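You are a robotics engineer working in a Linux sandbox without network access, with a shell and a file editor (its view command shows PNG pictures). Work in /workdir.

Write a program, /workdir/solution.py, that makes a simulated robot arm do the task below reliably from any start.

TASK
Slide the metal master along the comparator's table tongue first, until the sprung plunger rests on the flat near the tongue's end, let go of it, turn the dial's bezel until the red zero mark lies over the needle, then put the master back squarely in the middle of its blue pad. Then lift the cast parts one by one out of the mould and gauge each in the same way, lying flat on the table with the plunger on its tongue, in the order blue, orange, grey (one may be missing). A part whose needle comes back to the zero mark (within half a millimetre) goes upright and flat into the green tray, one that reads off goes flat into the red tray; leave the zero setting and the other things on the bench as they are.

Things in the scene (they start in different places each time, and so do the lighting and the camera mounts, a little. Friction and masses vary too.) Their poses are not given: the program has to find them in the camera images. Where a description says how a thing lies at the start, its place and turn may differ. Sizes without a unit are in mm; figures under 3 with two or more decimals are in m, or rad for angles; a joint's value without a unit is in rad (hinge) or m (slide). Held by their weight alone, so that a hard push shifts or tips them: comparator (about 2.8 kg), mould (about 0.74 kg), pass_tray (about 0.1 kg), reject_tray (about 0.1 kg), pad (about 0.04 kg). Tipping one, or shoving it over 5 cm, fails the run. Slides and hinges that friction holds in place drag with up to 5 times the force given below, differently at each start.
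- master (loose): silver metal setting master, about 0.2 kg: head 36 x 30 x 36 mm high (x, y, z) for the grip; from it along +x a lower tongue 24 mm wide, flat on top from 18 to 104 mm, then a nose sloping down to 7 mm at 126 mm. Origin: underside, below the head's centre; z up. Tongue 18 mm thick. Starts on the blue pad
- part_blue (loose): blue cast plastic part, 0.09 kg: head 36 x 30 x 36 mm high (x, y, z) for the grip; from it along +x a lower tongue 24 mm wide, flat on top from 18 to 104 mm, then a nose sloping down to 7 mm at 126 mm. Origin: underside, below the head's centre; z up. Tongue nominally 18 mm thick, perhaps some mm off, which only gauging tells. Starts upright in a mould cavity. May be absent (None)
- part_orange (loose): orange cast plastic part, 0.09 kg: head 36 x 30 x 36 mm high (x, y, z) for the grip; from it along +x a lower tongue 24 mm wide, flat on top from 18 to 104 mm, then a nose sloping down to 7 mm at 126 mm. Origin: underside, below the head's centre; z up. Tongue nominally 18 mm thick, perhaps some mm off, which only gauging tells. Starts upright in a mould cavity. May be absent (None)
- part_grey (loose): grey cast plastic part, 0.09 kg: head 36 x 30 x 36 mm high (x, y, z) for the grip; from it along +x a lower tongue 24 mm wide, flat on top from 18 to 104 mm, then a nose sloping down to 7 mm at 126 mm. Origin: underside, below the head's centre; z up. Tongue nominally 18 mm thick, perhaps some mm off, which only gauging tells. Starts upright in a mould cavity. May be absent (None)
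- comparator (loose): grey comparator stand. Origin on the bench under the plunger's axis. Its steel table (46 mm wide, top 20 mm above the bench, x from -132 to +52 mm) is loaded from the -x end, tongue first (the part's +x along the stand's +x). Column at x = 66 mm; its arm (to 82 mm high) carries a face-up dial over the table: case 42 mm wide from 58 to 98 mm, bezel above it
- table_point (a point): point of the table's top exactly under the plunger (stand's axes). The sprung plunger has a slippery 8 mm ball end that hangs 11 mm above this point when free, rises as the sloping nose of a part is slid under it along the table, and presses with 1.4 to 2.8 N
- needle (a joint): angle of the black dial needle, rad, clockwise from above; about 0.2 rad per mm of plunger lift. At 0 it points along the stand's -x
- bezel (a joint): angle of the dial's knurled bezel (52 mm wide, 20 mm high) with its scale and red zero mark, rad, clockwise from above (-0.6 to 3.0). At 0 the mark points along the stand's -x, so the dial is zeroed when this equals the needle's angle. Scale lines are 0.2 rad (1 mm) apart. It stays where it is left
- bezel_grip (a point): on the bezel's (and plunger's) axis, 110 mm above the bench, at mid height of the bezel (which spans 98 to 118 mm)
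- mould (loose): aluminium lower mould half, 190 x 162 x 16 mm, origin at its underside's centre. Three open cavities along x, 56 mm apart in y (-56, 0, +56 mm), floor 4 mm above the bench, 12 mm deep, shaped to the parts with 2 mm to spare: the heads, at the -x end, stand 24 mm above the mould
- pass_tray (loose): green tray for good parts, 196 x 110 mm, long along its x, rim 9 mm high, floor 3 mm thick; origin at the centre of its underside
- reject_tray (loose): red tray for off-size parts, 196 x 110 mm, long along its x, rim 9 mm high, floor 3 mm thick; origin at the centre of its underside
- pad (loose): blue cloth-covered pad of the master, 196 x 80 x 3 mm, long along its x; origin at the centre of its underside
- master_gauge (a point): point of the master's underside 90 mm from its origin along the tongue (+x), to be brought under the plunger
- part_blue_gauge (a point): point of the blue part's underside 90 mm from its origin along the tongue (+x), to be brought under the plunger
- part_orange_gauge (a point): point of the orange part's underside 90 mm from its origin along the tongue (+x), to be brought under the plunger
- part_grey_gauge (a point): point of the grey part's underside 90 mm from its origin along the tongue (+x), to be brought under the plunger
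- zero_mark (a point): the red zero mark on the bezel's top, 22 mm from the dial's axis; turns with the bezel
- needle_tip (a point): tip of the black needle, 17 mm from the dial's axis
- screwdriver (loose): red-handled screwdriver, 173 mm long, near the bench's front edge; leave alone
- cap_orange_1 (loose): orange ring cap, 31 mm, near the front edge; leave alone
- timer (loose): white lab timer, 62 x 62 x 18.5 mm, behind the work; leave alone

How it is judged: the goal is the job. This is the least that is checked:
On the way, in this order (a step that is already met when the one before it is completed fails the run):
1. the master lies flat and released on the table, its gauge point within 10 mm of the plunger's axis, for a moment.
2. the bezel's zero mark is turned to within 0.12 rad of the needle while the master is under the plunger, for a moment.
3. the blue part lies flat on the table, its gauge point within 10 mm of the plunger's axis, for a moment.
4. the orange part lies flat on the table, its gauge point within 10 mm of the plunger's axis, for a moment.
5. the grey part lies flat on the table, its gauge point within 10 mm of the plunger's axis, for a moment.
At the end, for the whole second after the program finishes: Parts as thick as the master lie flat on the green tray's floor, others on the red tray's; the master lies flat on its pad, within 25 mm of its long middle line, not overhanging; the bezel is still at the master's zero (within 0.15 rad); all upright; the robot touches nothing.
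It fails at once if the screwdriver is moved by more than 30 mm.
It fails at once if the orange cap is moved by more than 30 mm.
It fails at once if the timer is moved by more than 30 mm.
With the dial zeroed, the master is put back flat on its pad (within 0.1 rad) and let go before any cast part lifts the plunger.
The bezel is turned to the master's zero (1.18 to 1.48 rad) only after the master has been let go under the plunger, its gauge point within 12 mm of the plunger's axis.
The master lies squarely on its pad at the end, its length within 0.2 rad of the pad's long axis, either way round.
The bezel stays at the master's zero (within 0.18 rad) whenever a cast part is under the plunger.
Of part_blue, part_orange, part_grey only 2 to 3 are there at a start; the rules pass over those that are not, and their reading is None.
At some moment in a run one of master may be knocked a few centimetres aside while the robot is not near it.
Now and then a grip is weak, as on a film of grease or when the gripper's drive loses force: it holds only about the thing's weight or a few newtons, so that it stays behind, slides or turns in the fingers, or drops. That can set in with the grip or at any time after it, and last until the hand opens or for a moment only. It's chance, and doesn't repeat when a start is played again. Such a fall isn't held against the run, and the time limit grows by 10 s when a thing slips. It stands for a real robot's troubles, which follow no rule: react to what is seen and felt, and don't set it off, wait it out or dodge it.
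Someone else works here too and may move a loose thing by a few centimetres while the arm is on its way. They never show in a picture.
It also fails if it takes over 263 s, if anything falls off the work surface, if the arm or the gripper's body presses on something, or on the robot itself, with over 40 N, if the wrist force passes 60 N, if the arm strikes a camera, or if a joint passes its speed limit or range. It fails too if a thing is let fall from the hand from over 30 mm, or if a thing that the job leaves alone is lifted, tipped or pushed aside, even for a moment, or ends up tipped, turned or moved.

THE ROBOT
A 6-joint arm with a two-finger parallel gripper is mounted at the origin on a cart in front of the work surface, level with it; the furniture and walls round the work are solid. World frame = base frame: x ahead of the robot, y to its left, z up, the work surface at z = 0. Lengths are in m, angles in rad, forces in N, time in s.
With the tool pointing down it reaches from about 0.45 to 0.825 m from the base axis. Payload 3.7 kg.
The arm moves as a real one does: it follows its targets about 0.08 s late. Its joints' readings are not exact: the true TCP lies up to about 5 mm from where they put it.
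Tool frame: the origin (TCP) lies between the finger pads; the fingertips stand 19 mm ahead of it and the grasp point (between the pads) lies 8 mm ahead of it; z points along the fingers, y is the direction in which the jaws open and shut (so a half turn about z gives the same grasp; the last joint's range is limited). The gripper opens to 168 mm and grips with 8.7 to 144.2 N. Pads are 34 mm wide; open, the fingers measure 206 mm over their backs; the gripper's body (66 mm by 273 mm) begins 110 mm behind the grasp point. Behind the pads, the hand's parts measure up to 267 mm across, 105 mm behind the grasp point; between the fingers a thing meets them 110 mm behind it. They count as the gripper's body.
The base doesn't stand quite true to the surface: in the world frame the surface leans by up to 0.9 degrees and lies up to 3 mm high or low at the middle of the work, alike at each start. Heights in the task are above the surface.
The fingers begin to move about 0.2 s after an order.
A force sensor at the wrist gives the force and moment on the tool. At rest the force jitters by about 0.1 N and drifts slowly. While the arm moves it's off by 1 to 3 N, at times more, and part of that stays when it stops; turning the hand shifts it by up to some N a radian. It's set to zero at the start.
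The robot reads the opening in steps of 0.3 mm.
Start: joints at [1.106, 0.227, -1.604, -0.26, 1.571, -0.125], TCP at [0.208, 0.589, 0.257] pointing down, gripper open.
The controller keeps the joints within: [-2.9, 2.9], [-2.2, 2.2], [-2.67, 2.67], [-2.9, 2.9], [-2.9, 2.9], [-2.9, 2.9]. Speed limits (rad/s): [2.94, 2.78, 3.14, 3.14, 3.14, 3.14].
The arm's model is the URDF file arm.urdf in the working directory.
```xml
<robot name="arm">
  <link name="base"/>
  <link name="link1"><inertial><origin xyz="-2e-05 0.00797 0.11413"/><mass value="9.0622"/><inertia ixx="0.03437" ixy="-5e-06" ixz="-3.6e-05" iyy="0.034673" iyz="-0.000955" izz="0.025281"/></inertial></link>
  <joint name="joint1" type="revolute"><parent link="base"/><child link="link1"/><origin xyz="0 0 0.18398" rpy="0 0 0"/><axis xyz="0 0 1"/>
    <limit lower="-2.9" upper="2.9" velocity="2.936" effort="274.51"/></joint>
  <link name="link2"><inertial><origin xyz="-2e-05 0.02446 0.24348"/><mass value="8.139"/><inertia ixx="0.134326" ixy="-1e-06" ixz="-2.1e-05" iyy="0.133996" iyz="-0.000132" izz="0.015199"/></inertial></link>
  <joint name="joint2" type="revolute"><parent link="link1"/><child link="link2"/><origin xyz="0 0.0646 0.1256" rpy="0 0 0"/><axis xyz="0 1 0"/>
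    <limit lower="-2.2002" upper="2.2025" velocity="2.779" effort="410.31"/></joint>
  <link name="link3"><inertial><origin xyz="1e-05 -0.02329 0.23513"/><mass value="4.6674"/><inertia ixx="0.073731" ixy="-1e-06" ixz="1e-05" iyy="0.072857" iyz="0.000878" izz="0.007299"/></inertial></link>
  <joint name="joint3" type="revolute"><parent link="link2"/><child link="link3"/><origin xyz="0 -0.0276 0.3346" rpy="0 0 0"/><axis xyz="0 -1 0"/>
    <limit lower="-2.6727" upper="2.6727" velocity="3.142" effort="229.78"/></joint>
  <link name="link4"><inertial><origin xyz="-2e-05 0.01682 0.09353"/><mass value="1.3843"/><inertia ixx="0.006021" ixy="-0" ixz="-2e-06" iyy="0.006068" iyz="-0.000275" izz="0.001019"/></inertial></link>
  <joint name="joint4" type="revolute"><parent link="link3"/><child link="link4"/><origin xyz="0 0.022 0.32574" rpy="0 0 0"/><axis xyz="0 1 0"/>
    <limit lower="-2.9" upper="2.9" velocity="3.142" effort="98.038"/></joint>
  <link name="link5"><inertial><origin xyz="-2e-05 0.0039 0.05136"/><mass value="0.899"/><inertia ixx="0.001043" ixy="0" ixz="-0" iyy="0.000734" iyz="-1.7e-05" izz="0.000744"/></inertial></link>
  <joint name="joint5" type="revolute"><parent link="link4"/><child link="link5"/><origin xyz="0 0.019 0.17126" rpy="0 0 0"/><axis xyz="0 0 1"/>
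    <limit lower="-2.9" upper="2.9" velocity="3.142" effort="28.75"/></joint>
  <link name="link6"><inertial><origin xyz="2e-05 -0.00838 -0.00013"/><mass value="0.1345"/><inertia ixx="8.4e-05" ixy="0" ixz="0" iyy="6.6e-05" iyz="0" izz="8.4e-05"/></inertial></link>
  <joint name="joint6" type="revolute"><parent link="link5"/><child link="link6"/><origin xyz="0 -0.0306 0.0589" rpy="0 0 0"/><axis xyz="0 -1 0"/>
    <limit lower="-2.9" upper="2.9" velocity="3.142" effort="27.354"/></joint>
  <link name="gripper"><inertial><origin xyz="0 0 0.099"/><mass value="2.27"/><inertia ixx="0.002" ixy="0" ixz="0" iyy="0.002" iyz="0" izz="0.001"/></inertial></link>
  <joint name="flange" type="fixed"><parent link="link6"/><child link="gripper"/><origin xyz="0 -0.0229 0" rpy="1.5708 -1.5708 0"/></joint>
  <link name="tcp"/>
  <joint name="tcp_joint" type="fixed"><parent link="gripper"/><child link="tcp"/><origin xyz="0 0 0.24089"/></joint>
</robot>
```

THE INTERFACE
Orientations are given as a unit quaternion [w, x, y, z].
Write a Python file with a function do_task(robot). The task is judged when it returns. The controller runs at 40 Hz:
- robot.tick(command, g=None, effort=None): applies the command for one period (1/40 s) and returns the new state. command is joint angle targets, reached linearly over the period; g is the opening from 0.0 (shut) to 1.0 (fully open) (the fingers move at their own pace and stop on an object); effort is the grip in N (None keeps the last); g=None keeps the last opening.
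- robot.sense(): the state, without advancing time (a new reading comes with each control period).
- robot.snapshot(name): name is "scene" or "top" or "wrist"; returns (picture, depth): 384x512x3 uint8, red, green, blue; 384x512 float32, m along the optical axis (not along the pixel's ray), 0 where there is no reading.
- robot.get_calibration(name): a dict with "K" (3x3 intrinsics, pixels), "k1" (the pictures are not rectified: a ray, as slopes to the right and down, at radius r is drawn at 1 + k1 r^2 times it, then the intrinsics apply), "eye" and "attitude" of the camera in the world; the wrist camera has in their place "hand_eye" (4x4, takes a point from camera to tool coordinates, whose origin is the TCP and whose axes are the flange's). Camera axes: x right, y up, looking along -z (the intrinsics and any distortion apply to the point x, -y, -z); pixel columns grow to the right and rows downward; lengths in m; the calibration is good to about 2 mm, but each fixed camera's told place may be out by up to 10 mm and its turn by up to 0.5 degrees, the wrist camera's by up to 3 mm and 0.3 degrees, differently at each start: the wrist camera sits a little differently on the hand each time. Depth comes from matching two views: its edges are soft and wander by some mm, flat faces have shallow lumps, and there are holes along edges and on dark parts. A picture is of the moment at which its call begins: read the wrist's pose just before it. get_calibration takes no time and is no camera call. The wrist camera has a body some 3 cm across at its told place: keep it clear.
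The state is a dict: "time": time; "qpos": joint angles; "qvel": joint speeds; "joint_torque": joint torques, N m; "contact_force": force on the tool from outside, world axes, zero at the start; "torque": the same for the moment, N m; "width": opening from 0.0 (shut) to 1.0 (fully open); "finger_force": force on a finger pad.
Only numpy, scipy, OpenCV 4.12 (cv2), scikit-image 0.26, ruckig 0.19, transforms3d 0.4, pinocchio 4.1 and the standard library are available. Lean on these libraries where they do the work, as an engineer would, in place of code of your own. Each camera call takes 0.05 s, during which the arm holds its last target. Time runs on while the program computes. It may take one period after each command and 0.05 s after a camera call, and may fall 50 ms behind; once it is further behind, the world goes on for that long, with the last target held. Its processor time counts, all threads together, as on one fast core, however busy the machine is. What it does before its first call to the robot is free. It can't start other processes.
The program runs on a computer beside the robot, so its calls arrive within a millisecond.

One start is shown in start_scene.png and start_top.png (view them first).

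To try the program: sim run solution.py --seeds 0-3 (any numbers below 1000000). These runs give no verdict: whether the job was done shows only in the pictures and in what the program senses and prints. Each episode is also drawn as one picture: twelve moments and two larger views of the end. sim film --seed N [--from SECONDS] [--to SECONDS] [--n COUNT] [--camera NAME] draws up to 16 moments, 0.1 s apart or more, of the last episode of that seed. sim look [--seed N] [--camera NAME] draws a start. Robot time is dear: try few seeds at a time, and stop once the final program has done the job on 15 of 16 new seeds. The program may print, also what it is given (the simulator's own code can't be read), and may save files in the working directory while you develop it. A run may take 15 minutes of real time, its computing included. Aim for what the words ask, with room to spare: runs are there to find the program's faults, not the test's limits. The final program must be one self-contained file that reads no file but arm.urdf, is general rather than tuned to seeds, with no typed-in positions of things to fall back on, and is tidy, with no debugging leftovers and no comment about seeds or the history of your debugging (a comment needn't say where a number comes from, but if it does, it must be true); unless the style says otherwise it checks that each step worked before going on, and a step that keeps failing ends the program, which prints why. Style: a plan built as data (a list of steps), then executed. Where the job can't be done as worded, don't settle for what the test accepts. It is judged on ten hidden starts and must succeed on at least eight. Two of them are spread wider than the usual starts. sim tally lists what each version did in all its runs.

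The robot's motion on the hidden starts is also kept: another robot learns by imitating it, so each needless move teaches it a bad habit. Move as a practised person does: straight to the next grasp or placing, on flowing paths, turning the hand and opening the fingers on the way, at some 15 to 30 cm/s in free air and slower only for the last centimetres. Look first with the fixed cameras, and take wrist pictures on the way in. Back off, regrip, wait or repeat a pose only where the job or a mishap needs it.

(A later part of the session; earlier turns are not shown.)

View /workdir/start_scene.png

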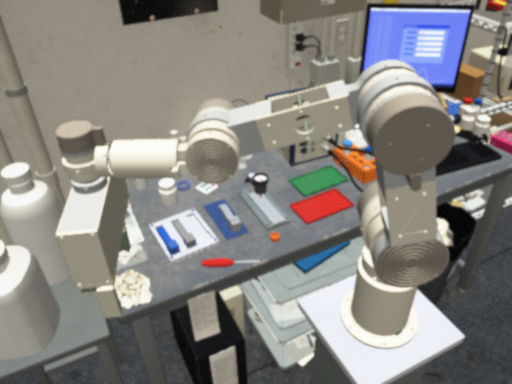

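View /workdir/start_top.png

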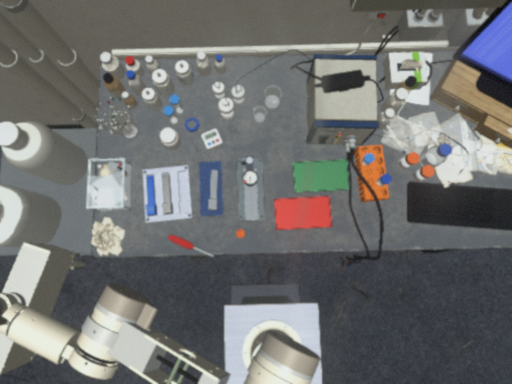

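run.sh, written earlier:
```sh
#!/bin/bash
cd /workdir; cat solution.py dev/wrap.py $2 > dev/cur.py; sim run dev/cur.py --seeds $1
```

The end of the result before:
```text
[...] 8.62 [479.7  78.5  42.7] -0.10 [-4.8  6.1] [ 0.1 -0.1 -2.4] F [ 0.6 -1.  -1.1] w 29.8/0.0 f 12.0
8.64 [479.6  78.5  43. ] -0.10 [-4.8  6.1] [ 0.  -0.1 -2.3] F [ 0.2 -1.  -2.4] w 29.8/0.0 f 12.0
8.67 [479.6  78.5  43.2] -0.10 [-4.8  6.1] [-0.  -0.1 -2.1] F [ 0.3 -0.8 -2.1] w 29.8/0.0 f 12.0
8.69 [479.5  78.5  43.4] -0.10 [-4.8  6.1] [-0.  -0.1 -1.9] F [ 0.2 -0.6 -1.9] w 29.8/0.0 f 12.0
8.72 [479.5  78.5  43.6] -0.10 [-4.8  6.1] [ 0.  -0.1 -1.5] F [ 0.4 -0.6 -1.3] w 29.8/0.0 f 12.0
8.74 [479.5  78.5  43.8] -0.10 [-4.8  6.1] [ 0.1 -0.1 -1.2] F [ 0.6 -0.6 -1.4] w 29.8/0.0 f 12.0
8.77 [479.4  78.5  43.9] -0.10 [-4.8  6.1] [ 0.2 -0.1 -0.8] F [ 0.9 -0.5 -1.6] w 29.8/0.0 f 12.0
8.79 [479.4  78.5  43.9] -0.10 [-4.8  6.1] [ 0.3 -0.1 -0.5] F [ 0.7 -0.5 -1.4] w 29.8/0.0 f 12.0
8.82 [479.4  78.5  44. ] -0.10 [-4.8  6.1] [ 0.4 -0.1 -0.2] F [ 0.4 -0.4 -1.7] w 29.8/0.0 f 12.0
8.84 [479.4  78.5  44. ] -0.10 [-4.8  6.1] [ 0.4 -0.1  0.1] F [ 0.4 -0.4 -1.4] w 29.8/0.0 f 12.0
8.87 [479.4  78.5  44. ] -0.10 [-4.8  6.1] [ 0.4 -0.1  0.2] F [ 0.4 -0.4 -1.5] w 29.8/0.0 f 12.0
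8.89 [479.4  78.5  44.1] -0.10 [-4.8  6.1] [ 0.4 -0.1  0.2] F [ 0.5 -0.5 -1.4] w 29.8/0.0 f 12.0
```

```bash
cd /workdir; PYTHONPATH=dev python - <<'E'
from ed import Ed
with Ed() as rep:
    rep('''BUMP_FORCE, TOUCH_FORCE, GIVE_FORCE, LANDED_FORCE = 22.0, 10.0, 3.0, 1.5''','''BUMP_FORCE, TOUCH_FORCE, GIVE_FORCE, LANDED_FORCE = 20.0, 10.0, 3.0, 1.5''')
    rep('''FREE, SLIDE, FINE = Pace(0.26, 0.7, 3.0), Pace(0.13, 0.5, 2.5), Pace(0.08, 0.4, 1.8)''','''FREE, BRISK, SLIDE = Pace(0.26, 0.7, 3.0), Pace(0.16, 0.5, 2.5), Pace(0.12, 0.3, 1.2)
FINE, WARY = Pace(0.08, 0.4, 1.8), Pace(0.025, 0.2, 1.0)
CREEP = 5 * MM                     # per second, when feeling for the ground''')
    rep.between('    def feel(self','    def tick','''    def feel(self, limit=BUMP_FORCE, give=(0, 0, 0)):
        """Set the force that counts as a bump, and the world axes along which contact is meant:
        there the hand gives way to a push, and bears more of it."""
        self.force_limit, self.give = limit, np.array(give)

''')
    rep.between('    def react(self','    def stop_at','''    def react(self, force):
        push = force * self.give
        self.goal[:3] += push * max(1 - GIVE_FORCE / (norm(push) + 1e-9), 0) * 0.01 * MM
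        if not self.give.any() and norm(force) < 5:
            self.rest_force += force * 1.5 * DT
        if norm(force - push / 2) > self.force_limit:
            self.stop_at(self.pose)
            self.add(Move(np.r_[force / norm(force) * 3 * MM, 0, 0, 0], FREE))
            self.feel(np.inf)
            self.run()
            raise Mishap(f"the hand met something with {norm(force):.0f} N")
        if self.grasped and self.width < self.grasped - 4 * MM:
            self.grasped = None
            raise Mishap("the fingers lost their hold")

''')
    rep('''    def close(self, width''','''    def touch_down(self, depth):
        """Creep down until what is held rests on something, by no more than a depth."""
        for _ in range(round(depth / CREEP / DT)):
            if self.state["contact_force"][2] - self.rest_force[2] > LANDED_FORCE:
                self.goal[2] += 2 * CREEP * DT
                break
            self.goal[2] -= CREEP * DT
            self.tick()

    def close(self, width''')
    rep.between('    def descend(self','    # Handling','''    def descend(self, pose, pace=FINE):
        """Line up over a pose and come down to it along its vertical."""
        arm = self.arm
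        height = (inv(pose) @ from_vector(arm.goal))[2, 3]
        arm.glide(pose @ frame(z=height), FREE)
        arm.glide(pose, BRISK if pace is FINE and height > 60 * MM else pace, max(arm.time_left - 0.35, 0))
        arm.feel(*((BUMP_FORCE, (0, 0, 1)) if self.held else (TOUCH_FORCE,)))

''')
    rep('''            self.land(self.entry(), leaving=0.15)
        else:
            arm.feel(give=(0, 0, 1))
        lift = (inv(self.holding(self.on_table(0))) @ from_vector(arm.goal))[2, 3]
        arm.glide(self.holding(self.on_table(0, lift)), SLIDE)
        arm.run(leaving=0.1)
        self.let_go()
''','''            self.descend(self.holding(self.entry(0.5 * MM)))
            arm.run(leaving=0.25)
        arm.feel(give=(0, 0, 1))
        arm.glide(self.holding(self.on_table(0, 0.5 * MM)), SLIDE)
        arm.run(leaving=0.1)
        arm.touch_down(1.5 * MM)
        self.let_go()
''')
    rep('''        self.land(scene.poses[home] @ place)
        arm.wait(0.15)
''','''        self.descend(self.holding(scene.poses[home] @ place @ frame(z=1.2 * MM)))
        arm.run()
        arm.touch_down(3 * MM)
''')
    rep('''        self.land(target @ self.in_hand)
        arm.wait(0.4)
''','''        self.descend(target @ frame(z=2 * MM), WARY)
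        arm.run()
        arm.touch_down(5 * MM)
''')
    rep('''LANDING = 1.2 * MM                 # the last of a descent, made by touch
''','')
    rep('''SLIDE._replace(speed=0.17)''','BRISK')
    rep('''            self.scene.register(view)
''','''            self.scene.register(view)
        else:
            self.scene.bench = view.bench
''')
    rep('''self.in_hand @ frame(back) @ inv''','''self.in_hand @ frame(back, 0, 0.5 * MM) @ inv''')
E
time dev/run.sh 0
```

```text
seed 0: stopped at 80.78 s: the program stopped with an error, or used up its computing time (80.78 s, 0.28 s of it while the program computed)
  peaks (forces smoothed over 0.04 s; joint_speed as a share of its limit): {'wrist_N': 11.59, 'joint_speed': 0.7}; upsets: ['master knocked at 45.2 s']
  printed:
    Traceback (most recent call last):
      File "/workdir/dev/cur.py", line 1253, in do_task
        _pk.dump(dict(log=r.log,pics=r.pics,ev=r.ev,cal=cal,hand_eye=r.job.hand_eye,poses=r.job.scene and r.job.scene.poses,thick=r.job.scene and r.job.scene.thickness),open('data/r_%s.pkl'%key,'wb'))
        ~~~~~~~~^^^^^^^^^^^^^^^^^^^^^^^^^^^^^^^^^^^^^^^^^^^^^^^^^^^^^^^^^^^^^^^^^^^^^^^^^^^^^^^^^^^^^^^^^^^^^^^^^^^^^^^^^^^^^^^^^^^^^^^^^^^^^^^^^^^^^^^^^^^^^^^^^^^^^^^^^^^^^^^^^^^^^^^^^^^^^^^^^^^^^^^^
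    OSError: [Errno 27] File too large
     11.60 dial zeroed at 1.33 rad, needle at 1.33 rad
     26.02 blue reads -0.12 mm: green tray
     26.02   grip blue [1.571 0.022 0.046]
     42.05 orange reads +3.86 mm: red tray
     42.05   grip orange [-1.571  0.026  0.046]
     49.35   grip grey [-1.571  0.022  0.046]
     59.67 grey reads -0.01 mm: green tray
     59.67   grip grey [-1.571  0.022  0.046]
     68.08 the master has been knocked aside
     68.08   grip master [-1.571  0.022  0.046]
     71.31 finish job: the master part slipped in the fingers
     74.41 the master has been knocked aside
     74.41   grip master [-1.571  0.022  0.046]
     80.78 done
    log 3343_973
seed 0 drawn, picture: /workdir/pics/film_37_0.png
1 run

real	1m42.266s
user	0m0.044s
sys	0m0.007s
```

View /workdir/pics/film_37_0.png

```bash
cd /workdir; ls -la data/r_*; wc -l solution.py dev/cur.py; sim film --seed 0 --from 66 --to 78 --n 16 --camera wrist
```

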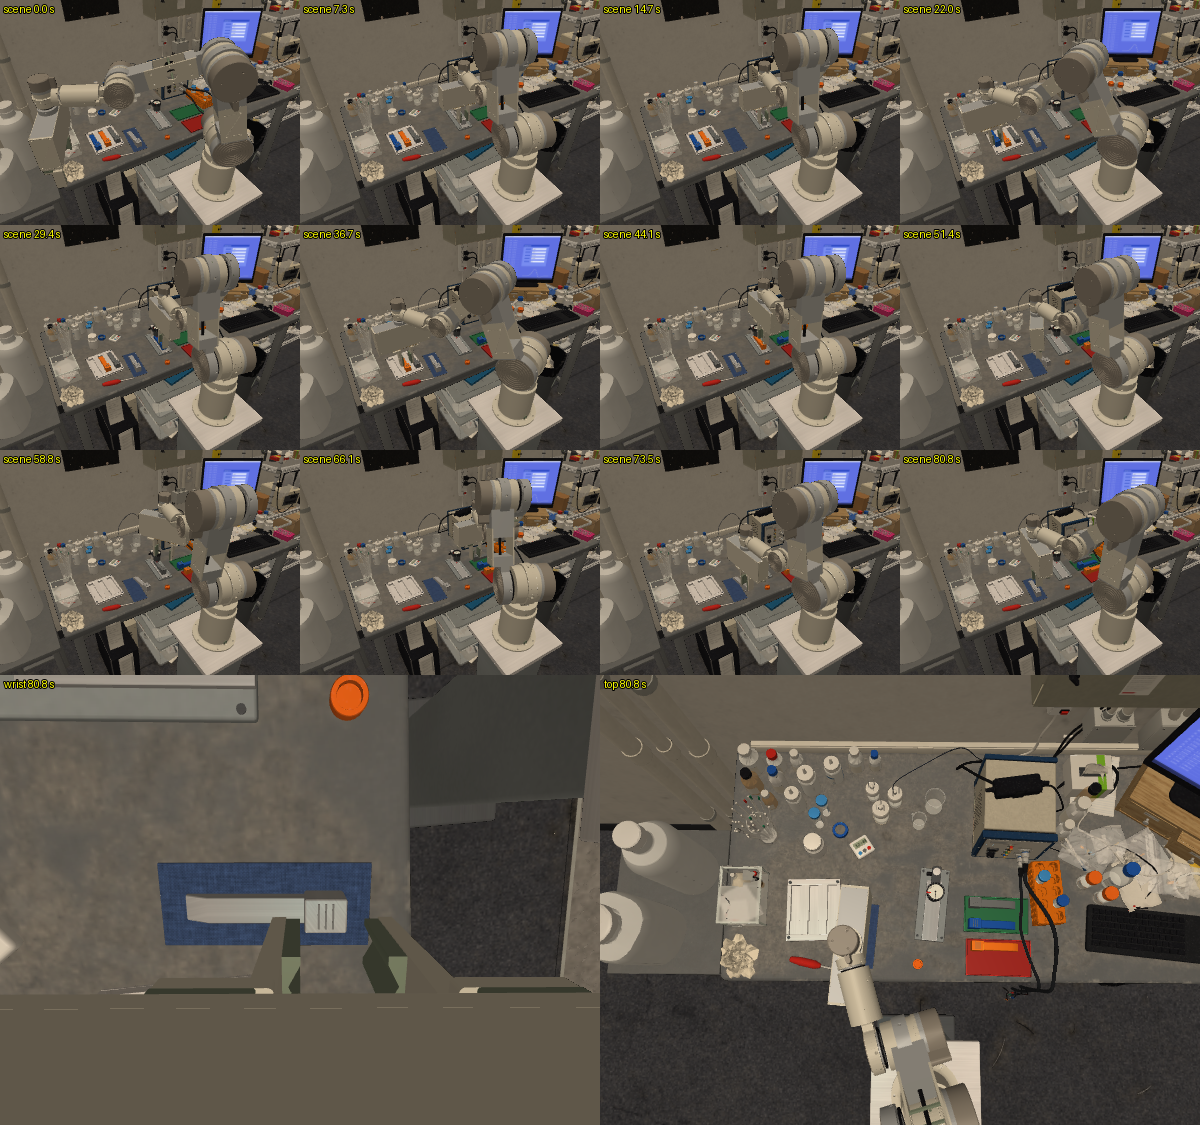

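```text
-rw-r--r-- 1 agent agent 67108864 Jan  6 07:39 data/r_3343_973.pkl
  1222 solution.py
  1254 dev/cur.py
  2476 total
picture: /workdir/pics/part_0_0.png
```

View /workdir/pics/part_0_0.png

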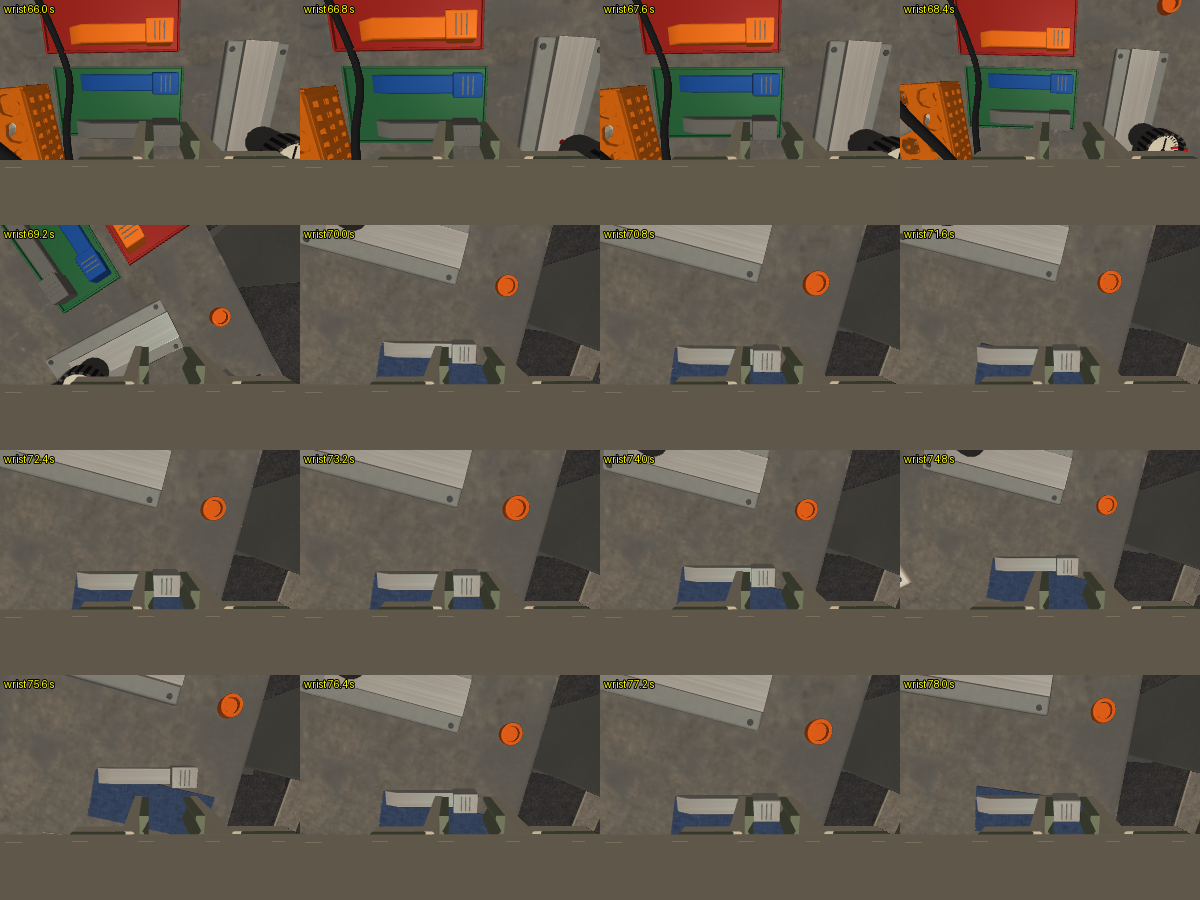

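```bash
cd /workdir; rm data/r_*; PYTHONPATH=dev python - <<'E'
from ed import Ed
with Ed() as rep:
    rep.between('''        for name in ("comparator", "mould", "pad"):''','''        self.clutter = points''','''        for name, solid in SOLIDS.items():
            local = apply(inv(self.poses[name]), points)
            top = 18 * MM if "tray" in name else np.inf
            outside = (local < solid.min(axis=0) - 12 * MM) | (local > np.r_[solid.max(axis=0)[:2] + 12 * MM, top])
            points = points[outside.any(axis=1)]
''')
    rep('''            fuss = (abs(hands[0][3] - self.arm.goal[3]) + abs(hands[1][3] - hands[0][3]) + abs(grip.turn)
                    + norm(hands[1][:2] - hands[0][:2]) - grip.opening)
''','''            turning = np.abs(np.diff([self.arm.goal[3], hands[0][3], hands[1][3], 0])).sum()
            fuss = turning + 4 * abs(grip.turn) + 10 * norm(hands[1][:2] - hands[0][:2]) - grip.opening
''')
    rep('''(0.012 + 8 * view.grain, 0.03 + 30 * view.grain)''','''(0.005 + 8 * view.grain, 0.01 + 30 * view.grain)''')
    rep('''        if agreement < 0.55 or tilt_of(in_hand) > 0.05 or not close_to(in_hand, inv(self.grip.hand), 6 * MM, 0.1):''','''        if agreement < 0.55 or abs(in_hand[2, 0]) > 0.04 or not close_to(in_hand, inv(self.grip.hand), 6 * MM, 0.13):''')
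    rep.between('    def finish(self','Step = ','''    def withdraw(self, _):
        self.arm.glide(from_vector(self.arm.goal) @ frame(z=60 * MM), FREE)
        self.arm.run()

    def review(self, name):
        """Check from overhead that the master is still in place; if not, return steps to mend that."""
        scene = self.scene
        view = View(*self.robot.snapshot("top"), self.top_lens, scene.eye).find_bench(scene.bench, 12 * MM)
        scene.track(view, "pad")
        guess = view.on_bench(scene.poses[name]) @ frame(z=FLOOR)
        scene.poses[name] = fit_edges(view, ROUGH_PART, match_faces(view, ROUGH_PART, guess, 70 * MM, 1, MIDDLE))[0]
        if not self.at_home(name):
            print(f"the {name} has been knocked aside")
            return [Step(Job.stow, name), Step(Job.withdraw, "hand")]


''')
    rep('reach, turn, (MIDDLE_X, 0))','reach, turn, MIDDLE)')
    rep('TABLE_TOP, NEEDLE_TOP,','MIDDLE = (MIDDLE_X, 0)\nTABLE_TOP, NEEDLE_TOP,')
    rep('''[Step(Job.finish, "job")]''','''[Step(Job.withdraw, "hand"), Step(Job.review, "master")]''')
    rep('''    for step in plan:
''','''    plan = list(plan)
    while plan:
        step = plan.pop(0)
''')
    rep('''                step.action(job, step.thing)
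''','''                plan[:0] = step.action(job, step.thing) or []
''')
E
python - <<'E'
s=open('/workdir/dev/wrap.py').read()
s=s.replace("    _pk.dump(dict(log=r.log,pics=r.pics,","    for k in range(0,len(r.pics),30): _pk.dump(r.pics[k:k+30],open('data/r_%s_p%d.pkl'%(key,k//30),'wb'))\n    _pk.dump(dict(log=r.log,npics=len(r.pics),")
s=s.replace("    try:_do_task(r)","""    hold=Job.check_hold;H=[]
    def K(s,v):
        p,_,a=locate_part(v,v.hand@s.in_hand);e=s.grip.hand@inv(v.hand)@p;H.append(np.r_[a,e[:3,3]*1e3,pin.log3(e[:3,:3])*1e3])
        try:hold(s,v)
        except Mishap: print('  hold',H[-1].round(2));raise
    Job.check_hold=K
    try:_do_task(r)""")
s+="    if H:_b.print('hold min agree %.2f'%np.min(H,0)[0],'max dev',np.abs(H).max(0)[1:].round(1))\n"
open('/workdir/dev/wrap.py','w').write(s)
s=open('/workdir/dev/lg.py').read()
s=s.replace("ims=[]\n","ims=[];d['pics']=sum((pickle.load(open('data/r_%s_p%d.pkl'%(sys.argv[1],k//30),'rb')) for k in range(0,d['npics'],30)),[])\n")
open('/workdir/dev/lg.py','w').write(s)
E
df -h /workdir | tail -1; time dev/run.sh 0-3
```

```text
/dev/vda        252G  2.8G   79G   4% /
seed 0: ran (68.48 s, 0.33 s of it while the program computed)
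  peaks (forces smoothed over 0.04 s; joint_speed as a share of its limit): {'wrist_N': 12.68, 'joint_speed': 0.6}; upsets: ['master knocked at 45.2 s']
  printed:
     11.53 dial zeroed at 1.33 rad, needle at 1.34 rad
     25.95 blue reads -0.11 mm: green tray
     39.33 orange reads +3.86 mm: red tray
     51.92 grey reads -0.12 mm: green tray
     51.92   grip grey [1.571 0.022 0.046]
     60.45 the master has been knocked aside
     67.05 done
    log 3343_973
    {'master': 17.7, 'blue': 17.9, 'orange': 22.0, 'grey': 18.0}
    hold min agree 0.91 max dev [0.5 0.6 0.8 0.  0.  7.9]
seed 1: ran (68.02 s, 0.37 s of it while the program computed)
  peaks (forces smoothed over 0.04 s; joint_speed as a share of its limit): {'wrist_N': 14.48, 'joint_speed': 0.68}; upsets: ['master knocked at 39.6 s']
  printed:
     11.70 dial zeroed at 1.33 rad, needle at 1.34 rad
     25.20 blue reads -0.15 mm: green tray
     29.88   grip orange [-1.571  0.026  0.046]
     39.90 orange reads +3.93 mm: red tray
     54.30 grey reads -0.12 mm: green tray
     59.98 the master has been knocked aside
     66.62 done
    log 3291_880
    {'master': 17.9, 'blue': 17.9, 'orange': 21.9, 'grey': 17.9}
    hold min agree 0.92 max dev [0.5 0.4 1.2 0.  0.  6.9]
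seed 2: ran (72.12 s, 0.39 s of it while the program computed)
  peaks (forces smoothed over 0.04 s; joint_speed as a share of its limit): {'wrist_N': 10.27, 'joint_speed': 0.71}; upsets: ['comparator was moved 19 mm at 3.0 s', 'master knocked at 44.2 s']
  printed:
      0.00   grip master [-1.571  0.022  0.046]
     14.81 dial zeroed at 1.33 rad, needle at 1.34 rad
     28.51 blue reads -0.08 mm: green tray
     41.93 orange reads +3.88 mm: red tray
     55.66 grey reads -0.09 mm: green tray
     55.66   grip grey [1.571 0.022 0.046]
     64.63 the master has been knocked aside
     70.73 done
    log 3189_790
    {'master': 17.9, 'blue': 18.0, 'orange': 21.9, 'grey': 18.2}
    hold min agree 0.89 max dev [0.7 0.5 0.6 0.  0.  9.8]
seed 3: ran (67.25 s, 0.85 s of it while the program computed)
  peaks (forces smoothed over 0.04 s; joint_speed as a share of its limit): {'wrist_N': 9.81, 'joint_speed': 0.68}; upsets: ['comparator was moved 25 mm at 2.1 s', 'master knocked at 42.8 s']
  printed:
      4.22   hold [  0.96   0.57   0.7  -10.55   0.    -0.    -7.8 ]
      4.22 gauge master: the master part slipped in the fingers
      4.32 gauge master: the fingers lost their hold
     16.12 dial zeroed at 1.32 rad, needle at 1.34 rad
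     29.10 blue reads -0.09 mm: green tray
     33.73   grip orange [-1.571  0.026  0.046]
     43.92 orange reads +4.00 mm: red tray
     44.92 stow orange: orange is not where it should be
     53.42 stow orange: orange is not where it should be
     57.95 stow orange: orange is not where it should be
     61.87 stow orange: orange is not where it should be
     65.77 stow orange: orange is not where it should be
     65.77 stopping: stow orange failed 5 times
    log 3337_788
    {'master': 18.0, 'blue': 18.0, 'orange': 21.9, 'grey': 17.9}
    hold min agree 0.93 max dev [ 0.6  0.7 10.5  0.   0.   8.9]
seed 0 drawn, picture: /workdir/pics/film_41_0.png
seed 1 drawn, picture: /workdir/pics/film_41_1.png
seed 2 drawn, picture: /workdir/pics/film_41_2.png
seed 3 drawn, picture: /workdir/pics/film_41_3.png
4 run

real	1m34.887s
user	0m0.044s
sys	0m0.013s
```

```bash
cd /workdir; python dev/lg.py 3337_788 3 10 6; python dev/lg.py 3337_788 33 54 100000
```

View /workdir/o.png

```text
3.14 [494.3 222.3  58.7] -0.17 [-6.7  6.7] [0.9 0.9 6.6] F [-0.  -0.2  0.5] w 44.1/44.0 f 0.0
3.29 [494.3 222.3  48. ] -0.17 [-6.7  6.7] [0.  0.3 4.8] F [-0.2 -0.4 -0.8] w 44.1/44.0 f 0.0
3.44 [494.3 222.2  41.5] -0.17 [-6.7  6.7] [-0.7 -0.1  1.2] F [-0.6 -0.3 -0.8] w 44.1/44.0 f 0.0
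3.59 [494.3 222.2  39.8] -0.17 [-6.7  6.7] [-0.4 -0.1 -0.3] F [-0.1 -0.3 -0.5] w 44.1/0.0 f 0.0
3.74 [494.3 222.2  39.6] -0.17 [-6.7  6.7] [0.3 0.1 0.4] F [-0.1 -0.2 -0.1] w 37.7/0.0 f 0.0
3.89 [494.3 222.2  39.9] -0.17 [-6.7  6.7] [0.3 0.1 0.1] F [0.1 0.1 0.1] w 29.8/0.0 f 60.0
4.04 [494.3 222.2  44.7] -0.17 [-6.7  6.7] [-0.6 -0.2 -4.3] F [ 0.3 -0.3 -2.1] w 29.8/0.0 f 11.5
4.19 [493.6 221.5  55.8] -0.17 [-6.7  6.7] [-1.1  0.1 -7.9] F [ 0.2  0.4 -2.6] w 29.8/0.0 f 10.8
4.39 [492.1 220.1  65. ] -0.17 [-6.7  6.7] [ 1.7  0.9 -1.7] F [-0.3 -0.4 -0.1] w 4.1/0.0 f 0.0
4.54 [491.4 219.4  68.7] -0.16 [-6.7  6.7] [1.4 0.5 0.1] F [-0.3  0.   0.4] w 0.3/0.0 f 0.0
4.69 [491.3 219.3  69.3] -0.16 [-6.7  6.7] [0.6 0.1 0.6] F [ 0.1 -0.1 -0.2] w 0.3/44.0 f 0.0
4.84 [491.3 219.3  69.4] -0.16 [-6.7  6.7] [ 0.1 -0.   0. ] F [-0.2  0.  -0.3] w 6.7/44.0 f 0.0
4.99 [491.3 219.3  69.4] -0.16 [-6.7  6.7] [ 0.  -0.  -0.1] F [-0.3 -0.  -0.2] w 28.8/44.0 f 0.0
5.14 [491.3 219.3  69.6] -0.16 [-6.7  6.7] [-0.  -0.  -0.3] F [-0.1 -0.1 -0.1] w 43.1/44.0 f 0.0
5.29 [491.3 219.3  73.5] -0.16 [-6.7  6.7] [-1.  -0.3 -4.2] F [ 0.2 -0.1 -1.1] w 44.1/44.0 f 0.0
5.44 [491.3 219.3  88.1] -0.16 [-6.7  6.7] [ -2.2  -0.7 -11.7] F [-0.  -0.4 -1.4] w 44.1/44.0 f 0.0
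5.59 [491.1 219.  113.1] -0.16 [-6.7  6.6] [ -1.4  -0.2 -15.4] F [ 0.1 -0.1 -1.4] w 44.1/110.0 f 0.0
5.74 [489.7 216.4 140.3] -0.12 [-6.2  6.2] [  0.4   1.8 -13.7] F [-0.2  0.9  0.5] w 45.0/110.0 f 0.0
5.89 [485.8 209.  160.1] -0.02 [-4.9  4.9] [ 2.6  4.6 -7.4] F [-0.4  1.3  1.4] w 64.7/110.0 f 0.0
6.04 [480.2 198.7 168.1] 0.13 [-3.  3.] [4.5 5.9 0.2] F [-0.1 -0.7  2.1] w 87.8/110.0 f 0.0
6.19 [475.1 189.1 169.7] 0.27 [-1.3  1.3] [3.7 4.6 2. ] F [-0.1 -1.   0.3] w 107.8/110.0 f 0.0
6.34 [472.2 183.7 169.9] 0.34 [-0.3  0.3] [1.8 1.7 1.7] F [-0.6 -0.6 -0.5] w 110.0/110.0 f 0.0
6.65 [471.8 183.  168.1] 0.35 [-0.2  0.3] [ 0.4 -0.2  2.4] F [-0.   0.2  0. ] w 110.0/44.0 f 0.0
6.80 [474.2 187.3 157.8] 0.30 [-0.8  1.4] [-0.4 -3.1  8.4] F [-0.2 -0.9  0.7] w 103.6/44.0 f 0.0
6.95 [479.2 196.7 136.3] 0.17 [-2.3  3.7] [-1.3 -5.4 14.6] F [-0.2 -0.2  0.6] w 81.8/44.0 f 0.0
7.10 [485.3 208.1 110.5] 0.01 [-4.   6.6] [-3.  -5.8 13.9] F [ 1.1  0.3 -0.5] w 58.3/44.0 f 0.0
7.25 [490.2 217.3  89.7] -0.11 [-5.4  8.9] [-4.1 -4.3  7.2] F [ 0.4  0.4 -1.3] w 44.7/44.0 f 0.0
7.45 [492.5 221.4  80.2] -0.16 [-6.1 10. ] [-3.5 -0.7 -3.1] F [ 0.   0.7 -2.2] w 44.1/44.0 f 0.0
7.60 [493.3 221.9  75.7] -0.17 [-6.2 10.2] [-0.5 -0.1  2.5] F [ 0.3 -0.4  1. ] w 44.1/44.0 f 0.0
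7.75 [493.4 221.8  67.7] -0.17 [-6.2 10.2] [1.8 0.6 7.3] F [ 0.1 -0.1  0.9] w 44.1/44.0 f 0.0
7.90 [493.3 221.7  56.5] -0.17 [-6.2 10.2] [0.8 0.3 6.7] F [-0.7 -0.6  0.8] w 44.1/44.0 f 0.0
8.05 [493.2 221.7  46.3] -0.17 [-6.2 10.2] [-0.3 -0.   4. ] F [ 0.1 -0.6 -0.5] w 44.1/44.0 f 0.0
8.20 [493.2 221.7  41. ] -0.17 [-6.2 10.2] [-0.8 -0.2  0.6] F [-0.5 -0.6 -1.2] w 44.1/0.0 f 0.0
8.35 [493.2 221.6  39.9] -0.17 [-6.2 10.2] [-0.2 -0.  -0.1] F [ 0.1 -0.3 -0.4] w 44.1/0.0 f 0.0
8.50 [493.2 221.6  39.7] -0.17 [-6.2 10.2] [0.3 0.1 0.5] F [-1.2 -0.2  1. ] w 30.7/0.0 f 1.1
8.65 [493.2 221.6  40.8] -0.17 [-6.2 10.2] [ 0.3  0.1 -0.7] F [ 0.2 -0.2 -1.2] w 29.8/0.0 f 60.0
8.80 [493.1 221.6  48.1] -0.17 [-6.2 10.2] [-1.3 -0.3 -6.3] F [-0.3 -0.2 -3.4] w 29.8/0.0 f 60.0
9.00 [490.4 218.9  59.9] -0.17 [-6.2 10.2] [ 1.8  1.8 -1.9] F [ 0.3 -0.9 -0.8] w 29.8/0.0 f 60.0
9.15 [477.8 206.3  68.2] -0.15 [-6.3 10. ] [ 8.4  8.7 -3. ] F [ 1.8  1.1 -2.9] w 29.8/0.0 f 60.0
9.30 [454.1 180.4  70.5] -0.13 [-6.3  9.5] [13.1 15.6 -0.5] F [ 0.7  0.4 -0.7] w 29.8/0.0 f 60.0
9.45 [428.1 147.6  70.8] -0.09 [-6.4  8.9] [12.7 17.9  0.3] F [-1.2 -0.6 -1.5] w 29.8/0.0 f 60.0
9.60 [408.8 115.5  70.9] -0.05 [-6.5  8.2] [ 8.8 16.4  0.9] F [-1.2 -0.9 -1.4] w 29.8/0.0 f 60.0
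9.80 [397.9  91.1  71. ] -0.01 [-6.5  7.2] [ 5.7 11.   1.4] F [-0.2  0.8 -1.8] w 29.8/0.0 f 60.0
9.95 [392.8  81.5  71.5] 0.01 [-6.1  5.7] [2.4 2.2 0.7] F [-0.4 -2.4 -1.9] w 29.8/0.0 f 60.0
```

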